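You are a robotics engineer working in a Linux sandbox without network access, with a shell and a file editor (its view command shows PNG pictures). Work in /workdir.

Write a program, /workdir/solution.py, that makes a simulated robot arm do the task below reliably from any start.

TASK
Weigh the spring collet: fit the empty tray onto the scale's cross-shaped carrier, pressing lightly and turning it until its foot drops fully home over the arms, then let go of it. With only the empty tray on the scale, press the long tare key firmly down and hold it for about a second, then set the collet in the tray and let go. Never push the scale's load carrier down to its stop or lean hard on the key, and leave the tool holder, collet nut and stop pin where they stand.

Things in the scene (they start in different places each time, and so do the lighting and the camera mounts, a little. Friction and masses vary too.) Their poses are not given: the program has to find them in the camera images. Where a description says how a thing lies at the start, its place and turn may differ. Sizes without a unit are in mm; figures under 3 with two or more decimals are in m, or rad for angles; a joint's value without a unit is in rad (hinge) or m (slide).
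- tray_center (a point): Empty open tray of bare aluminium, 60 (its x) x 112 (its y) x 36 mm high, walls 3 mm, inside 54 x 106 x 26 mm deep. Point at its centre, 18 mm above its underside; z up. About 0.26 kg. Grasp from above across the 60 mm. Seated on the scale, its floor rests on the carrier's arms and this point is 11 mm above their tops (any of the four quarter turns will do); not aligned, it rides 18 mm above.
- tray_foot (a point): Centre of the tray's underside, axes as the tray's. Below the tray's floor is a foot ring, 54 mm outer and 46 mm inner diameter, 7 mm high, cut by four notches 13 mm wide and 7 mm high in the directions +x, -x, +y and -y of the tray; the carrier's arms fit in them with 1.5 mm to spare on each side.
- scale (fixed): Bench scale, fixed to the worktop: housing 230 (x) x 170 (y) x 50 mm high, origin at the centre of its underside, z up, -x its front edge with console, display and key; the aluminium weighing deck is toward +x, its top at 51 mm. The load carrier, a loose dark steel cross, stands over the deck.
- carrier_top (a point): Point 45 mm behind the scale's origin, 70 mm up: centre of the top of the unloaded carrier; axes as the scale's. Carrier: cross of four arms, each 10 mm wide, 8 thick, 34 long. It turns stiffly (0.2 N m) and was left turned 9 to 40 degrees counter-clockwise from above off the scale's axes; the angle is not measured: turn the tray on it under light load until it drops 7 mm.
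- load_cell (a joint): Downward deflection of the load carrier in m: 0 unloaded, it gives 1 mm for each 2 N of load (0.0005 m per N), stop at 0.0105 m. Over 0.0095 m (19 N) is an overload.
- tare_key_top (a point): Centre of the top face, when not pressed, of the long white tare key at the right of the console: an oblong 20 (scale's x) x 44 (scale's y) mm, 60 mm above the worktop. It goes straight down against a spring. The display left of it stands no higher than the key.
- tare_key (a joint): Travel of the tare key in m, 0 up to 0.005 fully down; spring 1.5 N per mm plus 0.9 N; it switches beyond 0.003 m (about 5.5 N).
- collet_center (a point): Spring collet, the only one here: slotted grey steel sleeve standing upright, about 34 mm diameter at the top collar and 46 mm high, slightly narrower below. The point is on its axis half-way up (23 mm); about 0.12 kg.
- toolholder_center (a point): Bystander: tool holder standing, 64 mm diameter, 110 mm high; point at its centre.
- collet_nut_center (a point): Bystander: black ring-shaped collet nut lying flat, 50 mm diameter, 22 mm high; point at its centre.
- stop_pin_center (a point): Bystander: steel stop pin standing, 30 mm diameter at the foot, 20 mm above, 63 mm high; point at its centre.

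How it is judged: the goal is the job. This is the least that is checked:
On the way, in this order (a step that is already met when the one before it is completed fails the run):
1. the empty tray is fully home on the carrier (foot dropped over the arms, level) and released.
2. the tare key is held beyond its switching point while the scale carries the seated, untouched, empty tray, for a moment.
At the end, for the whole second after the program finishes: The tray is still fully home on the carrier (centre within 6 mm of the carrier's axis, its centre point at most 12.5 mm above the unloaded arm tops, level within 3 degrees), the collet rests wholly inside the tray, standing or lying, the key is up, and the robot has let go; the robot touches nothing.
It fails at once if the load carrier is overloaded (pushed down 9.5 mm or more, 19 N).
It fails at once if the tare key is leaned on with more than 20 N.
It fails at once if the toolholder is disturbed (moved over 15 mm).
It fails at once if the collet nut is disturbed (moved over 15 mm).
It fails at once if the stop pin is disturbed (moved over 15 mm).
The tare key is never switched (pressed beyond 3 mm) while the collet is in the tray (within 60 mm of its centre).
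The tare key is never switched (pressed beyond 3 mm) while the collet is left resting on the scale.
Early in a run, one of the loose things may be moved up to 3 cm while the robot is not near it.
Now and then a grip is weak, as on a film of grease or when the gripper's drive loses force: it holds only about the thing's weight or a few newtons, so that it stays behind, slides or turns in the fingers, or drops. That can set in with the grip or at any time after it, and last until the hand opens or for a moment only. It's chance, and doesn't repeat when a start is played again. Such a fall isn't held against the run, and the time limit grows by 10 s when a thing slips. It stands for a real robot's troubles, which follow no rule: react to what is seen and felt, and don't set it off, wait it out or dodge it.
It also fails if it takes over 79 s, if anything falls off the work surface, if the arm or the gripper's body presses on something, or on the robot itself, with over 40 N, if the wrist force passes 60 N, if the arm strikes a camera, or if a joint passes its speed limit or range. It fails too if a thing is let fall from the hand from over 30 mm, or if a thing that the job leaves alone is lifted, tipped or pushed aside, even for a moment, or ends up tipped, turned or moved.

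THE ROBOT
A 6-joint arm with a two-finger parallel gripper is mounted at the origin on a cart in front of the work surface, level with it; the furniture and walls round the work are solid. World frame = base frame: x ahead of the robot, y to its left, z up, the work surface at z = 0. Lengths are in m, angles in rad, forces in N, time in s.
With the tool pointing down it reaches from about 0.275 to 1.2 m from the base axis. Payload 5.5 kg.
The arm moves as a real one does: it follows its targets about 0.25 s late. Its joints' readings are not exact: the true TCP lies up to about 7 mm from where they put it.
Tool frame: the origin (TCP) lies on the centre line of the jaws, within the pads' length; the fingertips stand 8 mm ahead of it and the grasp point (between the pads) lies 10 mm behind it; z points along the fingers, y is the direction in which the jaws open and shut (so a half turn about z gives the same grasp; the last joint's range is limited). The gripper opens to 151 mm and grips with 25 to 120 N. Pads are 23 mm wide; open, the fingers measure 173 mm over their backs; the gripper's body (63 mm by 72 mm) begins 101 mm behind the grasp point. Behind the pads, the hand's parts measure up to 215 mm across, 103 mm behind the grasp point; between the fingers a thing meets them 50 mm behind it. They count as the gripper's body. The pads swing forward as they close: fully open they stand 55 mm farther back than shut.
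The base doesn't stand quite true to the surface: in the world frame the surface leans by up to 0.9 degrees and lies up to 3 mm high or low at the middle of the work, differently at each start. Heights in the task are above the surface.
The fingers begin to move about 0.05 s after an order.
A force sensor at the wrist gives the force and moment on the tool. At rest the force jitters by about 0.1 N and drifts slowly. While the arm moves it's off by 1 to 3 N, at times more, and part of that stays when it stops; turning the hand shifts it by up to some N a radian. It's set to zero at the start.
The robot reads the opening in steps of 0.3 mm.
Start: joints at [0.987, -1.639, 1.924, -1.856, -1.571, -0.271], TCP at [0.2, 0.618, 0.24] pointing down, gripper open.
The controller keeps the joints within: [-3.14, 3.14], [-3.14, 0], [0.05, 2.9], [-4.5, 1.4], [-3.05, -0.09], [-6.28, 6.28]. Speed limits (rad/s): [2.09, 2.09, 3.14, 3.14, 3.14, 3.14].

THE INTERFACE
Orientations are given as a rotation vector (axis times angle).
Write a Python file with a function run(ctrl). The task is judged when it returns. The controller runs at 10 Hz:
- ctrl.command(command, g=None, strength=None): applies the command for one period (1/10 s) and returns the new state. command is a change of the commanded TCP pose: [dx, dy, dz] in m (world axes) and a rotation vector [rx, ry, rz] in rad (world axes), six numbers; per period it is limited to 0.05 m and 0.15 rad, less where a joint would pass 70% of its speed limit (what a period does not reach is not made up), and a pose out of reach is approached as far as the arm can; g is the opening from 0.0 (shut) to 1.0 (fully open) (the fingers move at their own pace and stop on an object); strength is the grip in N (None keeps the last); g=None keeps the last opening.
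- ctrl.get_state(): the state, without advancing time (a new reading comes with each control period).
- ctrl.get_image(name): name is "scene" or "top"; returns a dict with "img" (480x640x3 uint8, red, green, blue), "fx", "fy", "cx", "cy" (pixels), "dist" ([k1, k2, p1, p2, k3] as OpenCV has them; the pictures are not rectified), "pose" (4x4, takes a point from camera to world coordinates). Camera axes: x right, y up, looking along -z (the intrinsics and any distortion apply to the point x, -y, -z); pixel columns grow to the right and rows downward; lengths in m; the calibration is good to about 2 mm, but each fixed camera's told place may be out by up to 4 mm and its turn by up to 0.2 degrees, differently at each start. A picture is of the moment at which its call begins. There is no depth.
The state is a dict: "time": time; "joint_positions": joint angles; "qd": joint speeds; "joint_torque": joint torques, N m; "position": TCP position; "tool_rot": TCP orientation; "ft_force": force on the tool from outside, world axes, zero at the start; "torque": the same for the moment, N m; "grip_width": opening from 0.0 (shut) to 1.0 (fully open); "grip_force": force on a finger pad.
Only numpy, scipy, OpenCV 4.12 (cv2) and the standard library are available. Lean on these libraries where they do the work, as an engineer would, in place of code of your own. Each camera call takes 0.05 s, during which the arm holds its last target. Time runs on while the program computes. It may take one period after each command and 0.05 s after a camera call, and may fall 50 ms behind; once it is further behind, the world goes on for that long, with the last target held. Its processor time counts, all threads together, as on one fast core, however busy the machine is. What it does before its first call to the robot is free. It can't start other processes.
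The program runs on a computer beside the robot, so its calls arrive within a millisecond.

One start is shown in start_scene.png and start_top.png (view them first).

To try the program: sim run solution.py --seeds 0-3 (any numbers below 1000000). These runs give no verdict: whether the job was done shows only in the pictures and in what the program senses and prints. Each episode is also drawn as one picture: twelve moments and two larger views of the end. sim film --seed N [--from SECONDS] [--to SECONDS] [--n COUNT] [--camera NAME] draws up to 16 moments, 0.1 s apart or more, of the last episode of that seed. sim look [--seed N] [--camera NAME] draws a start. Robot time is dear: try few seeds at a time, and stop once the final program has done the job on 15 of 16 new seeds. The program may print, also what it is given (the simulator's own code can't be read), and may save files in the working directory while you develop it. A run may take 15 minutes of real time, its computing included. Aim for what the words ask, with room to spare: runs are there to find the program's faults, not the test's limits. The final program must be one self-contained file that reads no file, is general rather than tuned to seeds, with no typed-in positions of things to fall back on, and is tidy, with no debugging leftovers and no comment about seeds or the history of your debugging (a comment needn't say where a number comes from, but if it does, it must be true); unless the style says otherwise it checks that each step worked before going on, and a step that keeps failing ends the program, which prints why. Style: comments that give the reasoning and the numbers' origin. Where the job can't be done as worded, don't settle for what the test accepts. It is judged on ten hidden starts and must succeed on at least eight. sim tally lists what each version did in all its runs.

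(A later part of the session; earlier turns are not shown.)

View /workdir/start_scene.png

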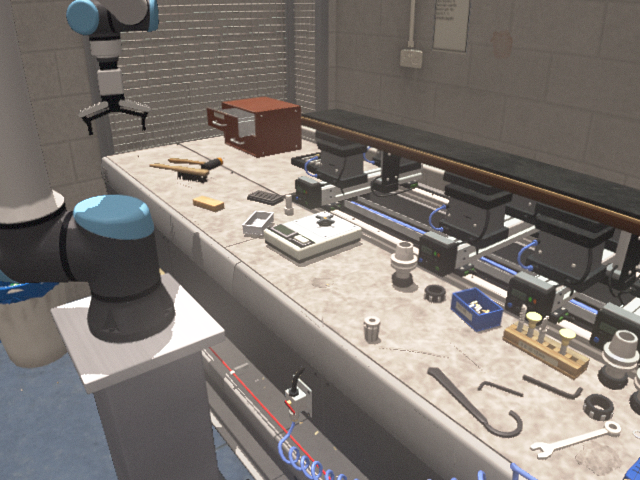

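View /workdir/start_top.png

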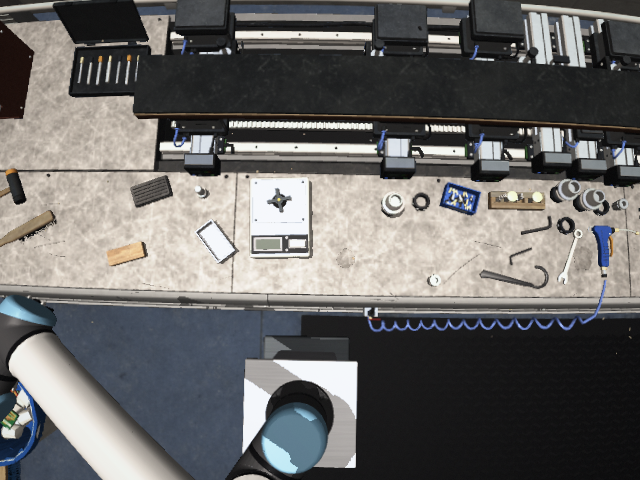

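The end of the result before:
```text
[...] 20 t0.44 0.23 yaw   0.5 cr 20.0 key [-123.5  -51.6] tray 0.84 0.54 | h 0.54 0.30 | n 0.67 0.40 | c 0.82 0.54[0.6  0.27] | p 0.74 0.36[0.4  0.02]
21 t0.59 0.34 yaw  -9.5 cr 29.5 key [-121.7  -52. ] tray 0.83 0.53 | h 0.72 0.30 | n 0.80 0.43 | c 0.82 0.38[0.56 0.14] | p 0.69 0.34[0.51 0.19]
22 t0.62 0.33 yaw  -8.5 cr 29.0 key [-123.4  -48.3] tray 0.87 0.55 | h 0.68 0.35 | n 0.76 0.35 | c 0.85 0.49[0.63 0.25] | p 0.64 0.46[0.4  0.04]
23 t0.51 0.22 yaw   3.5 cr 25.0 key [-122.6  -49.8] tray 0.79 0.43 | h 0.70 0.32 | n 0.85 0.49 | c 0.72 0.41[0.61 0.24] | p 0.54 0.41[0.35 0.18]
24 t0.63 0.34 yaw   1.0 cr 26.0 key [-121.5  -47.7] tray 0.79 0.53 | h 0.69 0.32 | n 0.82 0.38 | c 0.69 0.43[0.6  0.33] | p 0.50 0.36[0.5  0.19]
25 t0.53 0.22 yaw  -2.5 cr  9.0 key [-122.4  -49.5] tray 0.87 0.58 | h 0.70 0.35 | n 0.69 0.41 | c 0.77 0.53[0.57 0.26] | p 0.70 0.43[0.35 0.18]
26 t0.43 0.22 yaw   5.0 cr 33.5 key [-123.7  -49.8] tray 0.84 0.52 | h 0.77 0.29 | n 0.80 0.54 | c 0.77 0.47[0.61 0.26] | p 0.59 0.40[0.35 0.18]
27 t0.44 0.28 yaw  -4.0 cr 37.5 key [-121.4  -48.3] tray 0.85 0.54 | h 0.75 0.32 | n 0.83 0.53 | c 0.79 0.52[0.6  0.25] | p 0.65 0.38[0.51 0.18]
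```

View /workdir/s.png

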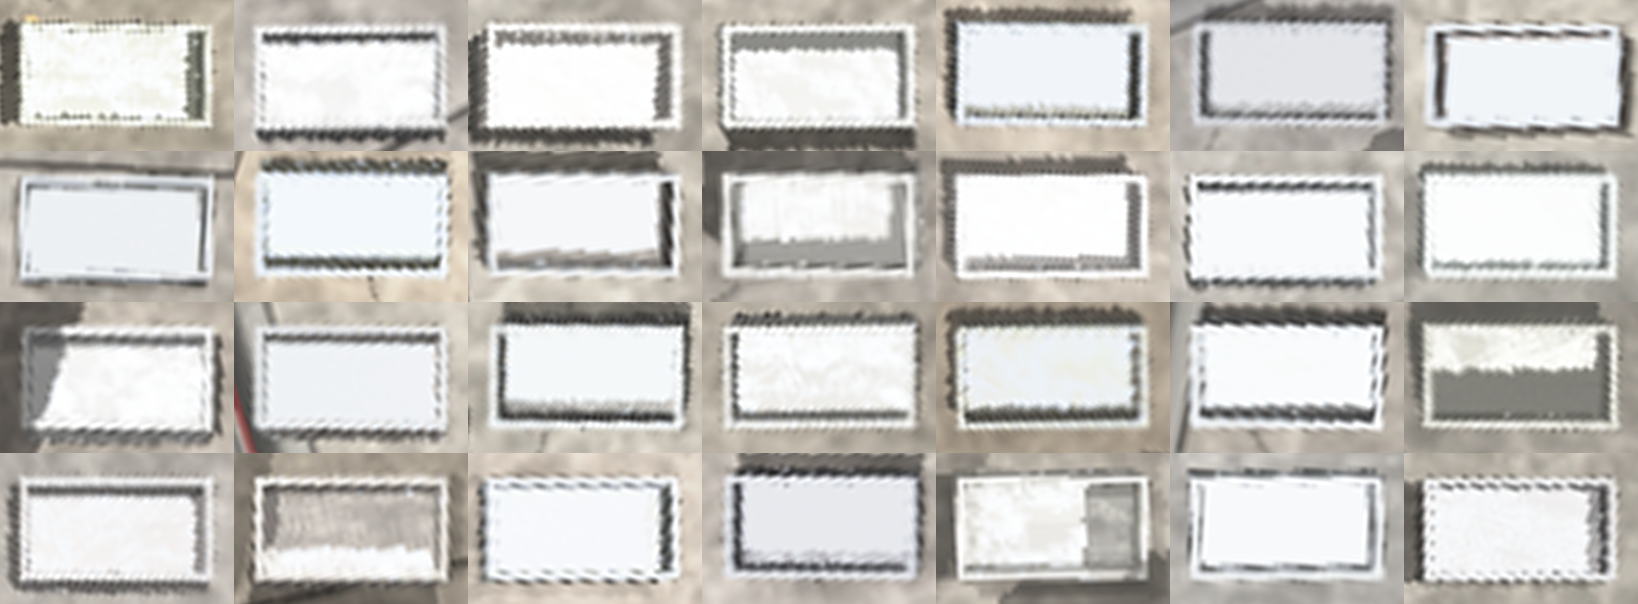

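```bash
cd /workdir; cat > src/c_arm.py <<'E'
# ---------------------------------------------------------------------------------- the arm

PERIOD = 0.1
FULL_OPENING = 151 * MM
FINGER_LINK = 79.3 * MM         # the link that swings a pad 55 mm back at 75.5 mm out
PAD_SIZE = np.array([23, 11]) * MM
SENSOR_LEVER = 0.35             # fingertip to force sensor, measured as moment over side force
SIDE_STIFFNESS = 11 / MM        # of the hand pushed sideways at its fingertips, measured
GRIP = 50


def tip_reach(opening):
    """How far the fingertips stand below the TCP at this opening."""
    return 8 * MM - FINGER_LINK + np.sqrt(FINGER_LINK ** 2 - (opening / 2) ** 2)


class Arm:
    """The arm with its tool pointing down. A pose is (x, y, z, yaw); the jaws lie across yaw."""

    def __init__(self, ctrl):
        self.ctrl = ctrl
        self.state = ctrl.get_state()
        self.target = np.append(self.state["position"], self.wrapped_yaw())
        self.opening = FULL_OPENING
        self.held_width = None

    def wrapped_yaw(self):
        x_axis = Rotation.from_rotvec(self.state["tool_rot"]).apply([1, 0, 0])
        return np.arctan2(x_axis[1], x_axis[0])

    @property
    def pose(self):
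        lag = (self.wrapped_yaw() - self.target[3] + np.pi) % (2 * np.pi) - np.pi
        return np.append(self.state["position"], self.target[3] + lag)

    @property
    def width(self):
        return self.state["grip_width"] * FULL_OPENING

    def load(self):
        """Side forces x and y, upward force, and moment about the vertical.

        The side forces come from the moments, which thanks to the long lever are far quieter
        than the force readings.
        """
        mx, my, mz = self.state["torque"]
        return np.array([-my / SENSOR_LEVER, mx / SENSOR_LEVER, self.state["ft_force"][2], mz])

    def resting_load(self):
        """A fresh zero for load(): the sensor keeps part of its error after every move."""
        readings = [self.load()]
        for _ in range(2):
            self.step()
            readings.append(self.load())
        return np.mean(readings, axis=0)

    def nearest_yaw(self, yaw, symmetry):
        """The equivalent yaw that takes the least turning, well within the last joint's range."""
        options = yaw + symmetry * np.arange(-12, 13)
        options = options[np.abs(options) < 4.0]
        return options[np.abs(options - self.target[3]).argmin()]

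    def step(self, target=None):
        """One control period. Raises Slipped if the jaws have closed past what they held."""
        target = self.target if target is None else np.array(target, float)
        dx, dy, dz, dyaw = target - self.target
        self.state = self.ctrl.command([dx, dy, dz, 0, 0, dyaw], self.opening / FULL_OPENING, GRIP)
        self.target = target
        if self.held_width is not None and self.width < self.held_width - 8 * MM:
            self.held_width = None
            raise Slipped("it slid out of the fingers")

    def move(self, xy=None, z=None, yaw=None, speed=0.4, settle=None, bump=None):
        """Straight move on a trapezoid profile; what is not given stays.

        settle: then wait until the lagging arm is this close. bump: give up, and return False,
        when the upward force has risen by this much. 0.4 m/s keeps the base joint below the
        controller's limit at the bench's front edge, so that no part of a command is lost.
        """
        start, goal = self.target, self.target.copy()
        for index, value in ((slice(2), xy), (2, z), (3, yaw)):
            if value is not None:
                goal[index] = value
        length, angle = np.linalg.norm((goal - start)[:3]) + 1e-9, abs(goal[3] - start[3]) + 1e-9
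        top = min(speed / length, 1.45 / angle) * PERIOD
        ramp = min(1.0 / length, 6.0 / angle) * PERIOD ** 2
        shares = np.zeros(0)
        while shares.sum() < 1:
            count = np.arange(1, len(shares) + 2)
            shares = np.minimum(top, ramp * np.minimum(count, count[::-1]))
        fractions = list(np.cumsum(shares) / shares.sum())
        free = self.load()[2]
        for index, fraction in enumerate(fractions + [1.0] * (15 if settle else 0)):
            error = np.abs(self.pose - goal) * (1, 1, 1, 0.06)   # yaw as seen at the tray's corner
            if index >= len(fractions) and error.max() < settle:
                break
            self.step(start + fraction * (goal - start))
            if bump is not None and self.load()[2] - free > bump:
                self.step(self.pose + (0, 0, 10 * MM, 0))
                return False
        return True

    def open(self, opening, wait=True):
        self.opening, self.held_width = opening, None
        for _ in range(15 if wait else 0):
            if abs(self.width - opening) < 1 * MM:
                break
            self.step()

    def grip(self, width):
        """Close on a thing of this width; False if the jaws stop elsewhere or hardly squeeze."""
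        self.opening = 0.0
        for _ in range(15):
            before = self.width
            self.step()
            if self.state["grip_force"] > 0.6 * GRIP and abs(self.width - before) < 0.4 * MM:
                break
        if abs(self.width - width) > 3 * MM or self.state["grip_force"] < 0.6 * GRIP:
            return False
        self.held_width = self.width
        return True

    def press(self, force, spring, lowest, zero, speed=15 * MM, hold=0.0, yielding=False):
        """Go down onto something sprung until it pushes back with force, and stay for hold s.

        Returns the TCP height at which the spring would give no force, or None if lowest is
        reached first. Once in touch, the target is set from the measured height and force
        together, so the arm's lag cannot make it overshoot. yielding also gives way sideways.
        """
        heights = []
        for _ in range(80):
            pose, load, target = self.pose, self.load() - zero, self.target.copy()
            if abs(load[2] - force) < 0.6 or (heights and abs(load[2] - force) < 1.5):
                heights.append(pose[2] + load[2] / spring)
                if len(heights) > 1 + hold / PERIOD:
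                    return np.mean(heights[-3:])
            else:
                heights = []
            if pose[2] < lowest:
                return None
            target[2] -= speed * PERIOD
            if load[2] > 1.5:
                target[2] = max(target[2], pose[2] + min((load[2] - force) / spring, 0.6 * MM))
            if yielding and np.linalg.norm(load[:2]) > 1.5:
                target[:2] = pose[:2] + load[:2] / SIDE_STIFFNESS
            if yielding and abs(load[3]) > 0.1:
                target[3] = pose[3] + np.sign(load[3]) * 0.7 * DEG
            self.step(target)
        return None

    def feel_sideways(self, direction, reach):
        """Creep until a finger meets something rigid; returns the TCP's xy at first touch."""
        zero, stride = self.resting_load(), 0.9 * MM     # a stride too far makes 10 N at most

        def push():
            return -(self.load() - zero)[:2] @ direction

        for _ in range(int(reach / stride)):
            self.step(self.target + np.append(stride * direction, (0, 0)))
            if push() > 1.0:
                break
        else:
            return None
        # The stiffness is only roughly known, so the lightest touch gives the best estimate.
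        touches = [(push(), self.pose[:2])]
        away = np.append(self.pose[:2] - (push() / SIDE_STIFFNESS + 0.5 * MM) * direction,
                         self.target[2:])
        for _ in range(3):
            self.step(away)
            if push() > 0.5:
                touches.append((push(), self.pose[:2]))
        force, xy = min(touches, key=lambda touch: touch[0])
        return xy - force / SIDE_STIFFNESS * direction


def sight_margin(eye, tcp_xy, tcp_z, xy):
    """How far from xy the arm's outline stays in the top picture, for TCP places (n, 2).

    The wrist and forearm are taken as a chain of 65 mm spheres; the link lengths are those that
    reproduce the start pose from its joint angles.
    """
    radius = np.linalg.norm(tcp_xy, axis=1)
    base = np.arctan2(tcp_xy[:, 1], tcp_xy[:, 0]) - np.arcsin(0.174 / radius)
    ahead, left = heading(base).T, heading(base + QUARTER).T
    wrist = tcp_z + 0.39
    chain = [(tcp_xy, tcp_z), (tcp_xy, wrist), (tcp_xy - 0.12 * ahead, wrist),
             (tcp_xy - 0.12 * ahead - 0.15 * left, wrist), (0.05 * ahead + 0.04 * left, 0.79)]
    margins = []
    for ((a, za), (b, zb)), share in product(zip(chain, chain[1:]), np.linspace(0, 1, 7)):
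        enlarged = eye[2] / (eye[2] - za - share * (zb - za))
        seen = eye[:2] + (a + share * (b - a) - eye[:2]) * enlarged
        margins.append(np.linalg.norm(seen - xy, axis=1) - 65 * MM * enlarged)
    return np.min(margins, axis=0)


def hand_clearance(obstacles, xy, yaw, tip_z, opening):
    """Least gap between the hand and obstacles, given as rows (x, y, radius, height).

    In the pictures the bare pads are about 45 mm long; above them the links are as wide as the
    body and stand out 32 mm beyond the pads' faces (215 mm across when open 151).
    """
    local = rotate(obstacles[:, :2] - xy, -yaw)
    pads = box_distance(np.abs(local) - (0, (opening + PAD_SIZE[1]) / 2), PAD_SIZE)
    links = box_distance(local, (63 * MM, opening + 64 * MM))
    return min(np.maximum(gap - obstacles[:, 2], z - obstacles[:, 3]).min()
               for gap, z in ((pads, tip_z), (links, tip_z + 43 * MM)))


E
cat > src/d_job.py <<'E'
# ---------------------------------------------------------------------------------- the job

TRAVEL_Z = 0.14                 # TCP height at which shut fingers clear the tool holder by 22 mm
# Things as stacks of (radius, height); the shoulders' heights were measured in the pictures.
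PROFILES = {
    "tool holder": [(32 * MM, 75 * MM), (24 * MM, 110 * MM)],
    "collet nut": [(25 * MM, 22 * MM)],
    "collet": [(17 * MM, 46 * MM)],
    "stop pin": [(15 * MM, 28 * MM), (10 * MM, 63 * MM)],
}
ALL_YAWS = np.arange(0, 180, 5) * DEG
TRAY_SCORE, COLLET_SCORE = 0.62, 0.58   # true matches score above 0.68, false ones below 0.58


class Job:
    def __init__(self, ctrl):
        self.ctrl = ctrl
        self.arm = Arm(ctrl)
        self.camera_error = np.zeros(2)   # added to what is seen, it gives the arm's coordinates
        self.surface_z = 0.0              # the worktop's height in the arm's coordinates
        self.first_view = self.look()
        self.scale = find_scale(self.first_view)
        self.places = {}
        self.tray_yaw = None              # the hand's yaw with its jaws along the seated tray

    def say(self, text):
        print(f"{self.arm.state['time']:5.1f} s  {text}")

    def tcp_z(self, tip_z, opening):
        """TCP height that puts the fingertips tip_z above the worktop."""
        return self.surface_z + tip_z + tip_reach(opening)

    def rise(self):
        self.arm.move(z=max(self.arm.target[2], self.surface_z + TRAVEL_Z))

    # -------- looking

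    def look(self):
        view = View(self.ctrl.get_image("top"))
        view.eye = view.eye + np.append(self.camera_error, 0)
        return view

    def look_at(self, xy, margin):
        """A picture from the handiest place at which the arm hides nothing within margin of xy."""
        spots = grid((0.46, 0), (0.12, 0.56), 0.02).reshape(-1, 2)
        spots = np.vstack([self.arm.target[:2], spots[np.linalg.norm(spots, axis=1) > 0.38]])
        hidden = np.maximum(margin - sight_margin(self.first_view.eye, spots, TRAVEL_Z, xy), 0)
        way = np.linalg.norm(spots - spots[0], axis=1) + 1.2 * np.linalg.norm(spots - xy, axis=1)
        self.rise()
        self.arm.move(spots[(way + 100 * hidden).argmin()], settle=10 * MM)
        return self.look()

    def off_scale(self, xy, margin=12 * MM):
        return box_distance(rotate(xy - self.scale.centre, -self.scale.yaw), SCALE_SIZE) > margin

    def free_for(self, name):
        """Test for places that neither the scale nor another known thing takes up."""
        def allowed(xy):
            free = self.off_scale(xy)
            for other, found in self.places.items():
                if other == "tray" != name:
                    free &= box_distance(rotate(xy - found.xy, -found.yaw), TRAY_SIZE) > 8 * MM
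                elif other != name:
                    free &= np.linalg.norm(xy - found.xy, axis=-1) > PROFILES[other][0][0] + 8 * MM
            return free
        return allowed

    def find_round(self, view, name, centre, reach):
        shape = collet_shape(0) if name == "collet" else BYSTANDER_SHAPES[name]
        return view.find(shape, centre, reach, allowed=self.free_for(name),
                         shine=0.0 if name == "collet nut" else 0.3)

    def survey(self):
        """Find every loose thing in the first picture, the most distinctive first."""
        view = self.first_view
        self.places["tray"] = view.find(tray_shape(0), *BENCH, ALL_YAWS, self.off_scale)
        for name in PROFILES:
            self.places[name] = self.find_round(view, name, *BENCH)
        for name, least in (("tray", TRAY_SCORE), ("collet", COLLET_SCORE)):
            if self.places[name].score < least:
                raise Failed(f"the {name} is not in the picture")
        xy, covered = view.coloured_clutter()
        self.clutter = xy[covered & self.off_scale(xy)]

    def refresh_neighbours(self, view, xy, skip):
        """Any loose thing may have been moved a little, so those near a grasp are found anew."""
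        for name in PROFILES.keys() - {skip}:
            old = self.places.get(name)
            if old is not None and np.linalg.norm(old.xy - xy) < 0.2:
                new = self.find_round(view, name, old.xy, 36 * MM)
                if new.score > 0.75 * old.score:
                    self.places[name] = old._replace(xy=new.xy)

    def obstacles(self, skip):
        """Rows (x, y, radius, height) for all that stands on the bench except skip."""
        rows = [(*self.places[name].xy, *part) for name in PROFILES.keys() & self.places.keys()
                if name != skip for part in PROFILES[name]]
        housing = rotate(rectangle(0, SCALE_SIZE).points[::5], self.scale.yaw) + self.scale.centre
        rows += [(*xy, 0, DECK_TOP) for xy in housing]
        rows += [(*xy, 3 * MM, 45 * MM) for xy in self.clutter]
        return np.array(rows)

    # -------- the carrier

    def feel_carrier(self):
        """Touch the carrier's top and two arm tips, and correct the camera by the result."""
        arm, scale = self.arm, self.scale
        yaw = arm.nearest_yaw(scale.carrier_yaw, QUARTER)
        arm.open(0, wait=False)
        arm.move(scale.carrier, TRAVEL_Z, yaw)
        # Arm and worktop together can be 12 mm out in height.
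        arm.move(z=self.tcp_z(CARRIER_TOP + 14 * MM, 0), settle=1 * MM)
        top = arm.press(3.5, CARRIER_SPRING, self.tcp_z(CARRIER_TOP - 15 * MM, 0),
                        arm.resting_load())
        if top is None:
            raise Failed("the carrier was not felt where it was seen")
        self.surface_z = top - self.tcp_z(CARRIER_TOP, 0)

        # Straddle the cross, with the fingertips between the deck and the arms' tops.
        for gap in (13 * MM, 20 * MM):
            arm.move(z=top + 5 * MM)
            arm.open(2 * (CARRIER_ARM + gap))
            if arm.move(z=self.tcp_z(DECK_TOP + 8 * MM, arm.width), speed=0.04, settle=1 * MM,
                        bump=4):
                break
        else:
            raise Failed("the fingers cannot get down beside the carrier's arms")
        axis = scale.carrier
        for turned in (yaw, yaw - np.sign(yaw) * QUARTER):
            arm.move(axis, yaw=turned, settle=0.5 * MM)
            direction = heading(turned + QUARTER)
            touch = arm.feel_sideways(direction, 2 * gap + 5 * MM)
            if touch is None:
                raise Failed("a finger missed the carrier's arm")
            # The trailing pad has met a tip, which lies an arm's length short of the axis.
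            along = (touch - axis) @ direction - arm.width / 2 + CARRIER_ARM
            axis = axis + along * direction
            arm.move(axis)

        error = self.camera_error = axis - scale.carrier
        self.first_view.eye = self.first_view.eye + np.append(error, 0)
        self.scale = scale._replace(centre=scale.centre + error, carrier=axis, key=scale.key + error)
        self.say(f"carrier felt {np.round(np.append(error, self.surface_z) / MM, 1)} mm "
                 "from where it was seen")

    # -------- picking up

    def plan_grasp(self, name, found, width, tip_z, yaws, shifts):
        """The grasp (xy, yaw, opening) that leaves most room, to the thing and to its neighbours.

        12 mm is several times the error left after the carrier has been felt; beyond that the
        grasp that is nearest the middle and takes least turning is preferred.
        """
        obstacles = self.obstacles(name)
        obstacles = obstacles[np.argsort(np.linalg.norm(obstacles[:, :2] - found.xy, axis=1))[:200]]
        best, best_value = None, -np.inf
        for yaw, shift, gap in product(yaws, shifts, np.array([13, 10, 8, 6]) * MM):
            yaw = self.arm.nearest_yaw(yaw, np.pi)
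            xy, opening = found.xy + shift * heading(yaw), width + 2 * gap
            raised = tip_z + tip_reach(width) - tip_reach(opening)
            room = min(gap, 12 * MM, hand_clearance(obstacles, xy, yaw, raised, opening),
                       hand_clearance(obstacles, xy, yaw, tip_z, width))
            value = room - 0.1 * abs(shift) - 1 * MM * abs(yaw - self.arm.target[3])
            if value > best_value:
                best, best_value = (xy, yaw, opening, room), value
        if best[3] < 0:
            raise Failed(f"there is no room for the fingers round the {name}")
        return best

    def pick_up(self, name, found, width, tip_z, yaws, shifts=(0.0,)):
        """Grip a thing where it stands; returns its offset from the hand along the hand's x."""
        arm = self.arm
        xy, yaw, opening, room = self.plan_grasp(name, found, width, tip_z, yaws, shifts)
        self.say(f"{name} at {np.round(found.xy, 3)}, {room / MM:.0f} mm of room for the fingers")
        arm.open(opening, wait=False)
        arm.move(xy, yaw=yaw, settle=3 * MM)
        arm.move(z=self.tcp_z(tip_z, width), speed=0.2, settle=1.5 * MM)
        if not arm.grip(width):
            raise Slipped(f"no firm grip ({arm.width / MM:.0f} mm, "
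                          f"{arm.state['grip_force']:.0f} N)")
        return (found.xy - xy) @ heading(yaw)

    def carry(self, name, xy, yaw, grip_height, radius, underside):
        """Lift the held thing until its underside clears all on the way, and take it to xy.

        grip_height is the TCP's height above the thing's underside.
        """
        arm, obstacles = self.arm, self.obstacles(name)
        path = np.linspace(arm.target[:2], xy, 30)[:, None]
        gaps = np.linalg.norm(path - obstacles[:, :2], axis=2).min(axis=0) - obstacles[:, 2]
        underside = obstacles[gaps < radius + 20 * MM, 3].max(initial=underside - 15 * MM) + 15 * MM
        arm.move(z=arm.target[2] + 12 * MM, speed=0.04)
        arm.move(z=self.surface_z + underside + grip_height, speed=0.2, settle=12 * MM)
        arm.move(xy, yaw=yaw, speed=0.3, settle=2 * MM)

    def let_go_and_rise(self, opening):
        self.arm.open(opening)
        self.rise()

    # -------- the tray

    def find_tray(self):
        old = self.places["tray"]
        view = self.look_at(old.xy, 0.12)
        found = view.find(tray_shape(0), old.xy, 50 * MM, ALL_YAWS, self.off_scale)
        if found.score < TRAY_SCORE:
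            raise Failed("the tray is lost")
        self.places["tray"] = found
        self.refresh_neighbours(view, found.xy, "tray")
        return found

    def set_tray_on_carrier(self):
        """Stand the tray on the arms, turned 30 degrees short of home so that it rides firmly."""
        arm, scale, width, tip_z = self.arm, self.scale, TRAY_SIZE[0], 18 * MM
        found = self.find_tray()
        offset = self.pick_up("tray", found, width, tip_z, [found.yaw + QUARTER],
                              np.arange(-18, 19, 6) * MM)
        yaw = arm.nearest_yaw(scale.carrier_yaw - 30 * DEG, QUARTER)
        grip_height = tip_z + tip_reach(width)
        self.carry("tray", scale.carrier - offset * heading(yaw), yaw, grip_height,
                   np.linalg.norm(TRAY_SIZE) / 2 + abs(offset), CARRIER_TOP + 15 * MM)
        riding = self.surface_z + CARRIER_TOP + grip_height
        arm.move(z=riding + 15 * MM, speed=0.1, settle=2 * MM, bump=5)
        if arm.press(TRAY_WEIGHT + 0.5, CARRIER_SPRING, riding - 12 * MM,
                     arm.resting_load()) is None:
            raise Failed("the tray did not land on the carrier")
        self.say("tray stands on the carrier")
        return yaw

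    def grip_tray_ends(self, yaw, xy):
        """Grip the riding tray across its length, which centres it; returns the free hand's load."""
        arm, wide = self.arm, 134 * MM
        arm.open(wide)
        arm.move(z=max(arm.target[2], self.tcp_z(CARRIER_TOP + TRAY_TOP + 10 * MM, wide)))
        arm.move(xy, yaw=yaw, settle=4 * MM)
        arm.move(z=self.tcp_z(CARRIER_TOP + 16 * MM, TRAY_SIZE[1]), settle=0.5 * MM)
        zero = arm.resting_load()
        if not arm.grip(TRAY_SIZE[1]):
            raise Slipped(f"no firm grip on its ends ({arm.width / MM:.0f} mm, "
                          f"{arm.state['grip_force']:.0f} N)")
        return zero

    def turn_until_drop(self, home, end, zero):
        """Turn the loaded tray towards end; True when the carrier springs up into the notches."""
        arm, sense = self.arm, np.sign(end - self.arm.target[3])
        history = [arm.load()[2]] * 5
        while sense * (end - arm.pose[3]) > 1 * DEG:
            # The notches line up over 6 degrees at best, so near home the turn is slow.
            stride = 1 * DEG if abs(arm.target[3] - home) < 10 * DEG else 2.5 * DEG
            stride = min(stride, abs(end - arm.target[3]))
            arm.step(arm.target + (0, 0, 0, sense * stride))
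            load = arm.load()
            # A tray that sank in a weak grip shows only by dragging the carrier round.
            if load[2] < np.median(history[-8:]) - 3 or abs(load[3] - zero[3]) > 0.17:
                arm.step(np.append(arm.target[:3], arm.pose[3] + sense * 1 * DEG))
                return True
            history.append(load[2])
        return False

    def turn_tray_home(self, yaw):
        """Grip the tray's ends and turn it under 5.5 N until it drops; then let go."""
        arm, axis = self.arm, self.scale.carrier
        zero = self.grip_tray_ends(yaw, axis)
        hanging = zero - (0, 0, TRAY_WEIGHT, 0)
        home = arm.nearest_yaw(self.scale.carrier_yaw, QUARTER)
        lowest = arm.target[2] - 14 * MM
        riding = arm.press(5.5, CARRIER_SPRING, lowest, hanging, speed=10 * MM)
        if riding is None:
            raise Slipped("it slides in the fingers")
        # Should a sweep find nothing, the next ones go back and forth a little off the axis.
        offsets = [(0, 0), (1, 1), (-1, -1), (1, -1), (-1, 1)]
        for sweep, offset in enumerate(offsets):
            arm.move(axis + rotate(offset, home) * 1.2 * MM, speed=0.01)
            if not self.turn_until_drop(home, home + (-1) ** sweep * 11 * DEG, zero):
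                continue
            seated = arm.press(5.5, CARRIER_SPRING, lowest, hanging, speed=10 * MM, yielding=True)
            depth = riding - (lowest if seated is None else seated)
            self.say(f"tray dropped {depth / MM:.1f} mm, "
                     f"{(arm.target[3] - home) / DEG:.1f} degrees from the angle seen")
            if depth > FOOT_HEIGHT / 2:
                break
        self.tray_yaw = arm.target[3]
        arm.move(z=arm.target[2] + (5.5 - TRAY_WEIGHT) / CARRIER_SPRING)

    def tray_is_home(self):
        """Let go and feel the tray's floor, which stands 7 mm higher if the foot still rides."""
        arm = self.arm
        arm.open(134 * MM)
        arm.move(z=self.tcp_z(CARRIER_TOP + TRAY_TOP + 10 * MM, 0), settle=25 * MM)
        arm.open(0)
        home = self.tcp_z(CARRIER_TOP - FOOT_HEIGHT + TRAY_FLOOR - TRAY_WEIGHT / CARRIER_SPRING, 0)
        arm.move(z=home + FOOT_HEIGHT + 4 * MM, speed=0.1, settle=1 * MM, bump=5)
        floor = arm.press(3, CARRIER_SPRING, home - 4 * MM, arm.resting_load())
        self.rise()
        if floor is None:
            raise Slipped("it is not on the carrier")
        self.say(f"tray's floor felt {(floor - home) / MM:.1f} mm above its seated height")
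        return abs(floor - home) < 1.5 * MM

    def seat_tray(self):
        yaw = self.set_tray_on_carrier()
        self.turn_tray_home(yaw - np.sign(yaw) * QUARTER)
        if not self.tray_is_home():
            raise Failed("the tray does not go home")
        del self.places["tray"]

    # -------- the key

    def tare(self):
        """Hold the key with 7.5 N: 4.4 mm down, well past its switch and short of its stop."""
        arm, force = self.arm, 7.5
        top = self.tcp_z(KEY_TOP, 0)
        # The shut fingertips are nearly square, so any yaw will do.
        arm.move(self.scale.key, settle=10 * MM)
        arm.move(z=top + 6 * MM, speed=0.2, settle=0.7 * MM)
        unloaded = arm.press(force, KEY_SPRING, top - 9 * MM, arm.resting_load(), speed=10 * MM,
                             hold=1.0)
        travel = top - arm.pose[2]
        self.rise()
        self.say(f"key held {travel / MM:.1f} mm down")
        if unloaded is None:
            raise Failed("the key was not felt")

    # -------- the collet

    def place_collet(self):
        arm, tip_z = self.arm, 20 * MM
        old = self.places["collet"]
        view = self.look_at(old.xy, 0.1)
        found = self.find_round(view, "collet", old.xy, 50 * MM)
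        if found.score < COLLET_SCORE:
            raise Failed("the collet is lost")
        self.places["collet"] = found
        self.refresh_neighbours(view, found.xy, "collet")
        self.pick_up("collet", found, COLLET_DIAMETER, tip_z,
                     self.tray_yaw + np.arange(0, 180, 15) * DEG)
        grip_height = tip_z + tip_reach(COLLET_DIAMETER)
        floor = CARRIER_TOP - FOOT_HEIGHT + TRAY_FLOOR
        self.carry("collet", self.scale.carrier, arm.nearest_yaw(self.tray_yaw, np.pi), grip_height,
                   50 * MM, floor - TRAY_FLOOR + TRAY_TOP + 15 * MM)
        standing = self.surface_z + floor + grip_height
        arm.move(z=standing + 10 * MM, speed=0.04, settle=1.5 * MM, bump=4)
        if arm.press(COLLET_WEIGHT + 1.5, CARRIER_SPRING, standing - 12 * MM,
                     arm.resting_load()) is None:
            raise Failed("the collet did not land in the tray")
        self.say(f"collet down {(arm.pose[2] - standing) / MM:.1f}")
        self.let_go_and_rise(COLLET_DIAMETER + 16 * MM)
        view = self.look_at(self.scale.carrier, 0.08)
        self.say(str(view.find(collet_shape(floor), self.scale.carrier, 50 * MM)))


def run(ctrl):
    try:
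        job = Job(ctrl)
        job.feel_carrier()
        job.survey()
        job.seat_tray()
        job.tare()
        job.place_collet()
        job.say("done")
    except (Failed, Slipped) as reason:
        print(f"Stopped: {reason}")
E
cat > src/z_dev.py <<'E'

_run = run
def run(ctrl):
    import pickle, time
    class W:
        L=[];I=[];X=[]
        def __init__(s): s.n=0
        def get_state(s): return ctrl.get_state()
        def get_image(s,n):
            im=ctrl.get_image(n);s.I.append((ctrl.get_state()['time'],n,im));return im
        def command(s,c,g=None,f=None):
            import sys
            g=HOOK(s,g)
            st=ctrl.command(c,g,f);fr=sys._getframe(2);names=[]
            while fr and len(names)<3: names.append(fr.f_code.co_name);fr=fr.f_back
            s.L.append(dict(st,cmd=np.array(c),g=g,tag='<'.join(names)));return st
    w=W()
    try: _run(w)
    finally:
        key='%.4f'%w.I[0][2]['pose'][0,3]
        pickle.dump((w.L,w.I),open('data/run_%s.pkl'%key,'wb'));print('log',key)
def HOOK(s,g): return g
E
cat > mk.sh <<'E'
cat src/a_head.py src/b_vision.py src/c_arm.py src/d_job.py > solution.py
cat solution.py src/z_dev.py $1 > dev.py
E
cat > show.py <<'E'
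import pickle,sys,numpy as np
from scipy.spatial.transform import Rotation as R
L,I=pickle.load(open('data/run_%s.pkl'%sys.argv[1],'rb'))
np.set_printoptions(precision=2,suppress=True,linewidth=200,floatmode='fixed')
if len(sys.argv)==2:
    last=None
    for s in L:
        if s['tag']!=last: print('%.1f %s'%(s['time'],s['tag']));last=s['tag']
else:
  for s in L:
    if float(sys.argv[2])<=s['time']<=float(sys.argv[3]):
        x=R.from_rotvec(s['tool_rot']).apply([1,0,0]);t=s['torque']
        print('%.1f'%s['time'],s['position']*1000,'%.1f'%np.degrees(np.arctan2(x[1],x[0])),np.array([-t[1]/.35,t[0]/.35,s['ft_force'][2]]),'mz %.3f w %.1f g %.1f'%(t[2],s['grip_width']*151,s['grip_force']),s['tag'][:28])
E
sh mk.sh; sim run dev.py --seeds 3
```

```text
seed 3: ran (44.26 s, 0.61 s of it while the program computed)
  peaks (forces smoothed over 0.04 s; joint_speed as a share of its limit): {'wrist_N': 14.47, 'joint_speed': 0.54}
  printed:
     13.6 s  carrier felt [3.2 1.7 4.1] mm from where it was seen
     15.1 s  tray at [0.536 0.247], 12 mm of room for the fingers
     22.5 s  tray stands on the carrier
     29.2 s  tray dropped 7.0 mm, -5.2 degrees from the angle seen
     33.7 s  tray's floor felt 0.1 mm above its seated height
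     39.4 s  key held 6.9 mm down
     40.0 s  collet at [ 0.493 -0.24 ], 12 mm of room for the fingers
    Stopped: no firm grip (29 mm, 51 N)
    log 0.3005
seed 3 drawn, picture: /workdir/pics/film_31_3.png
1 run
```

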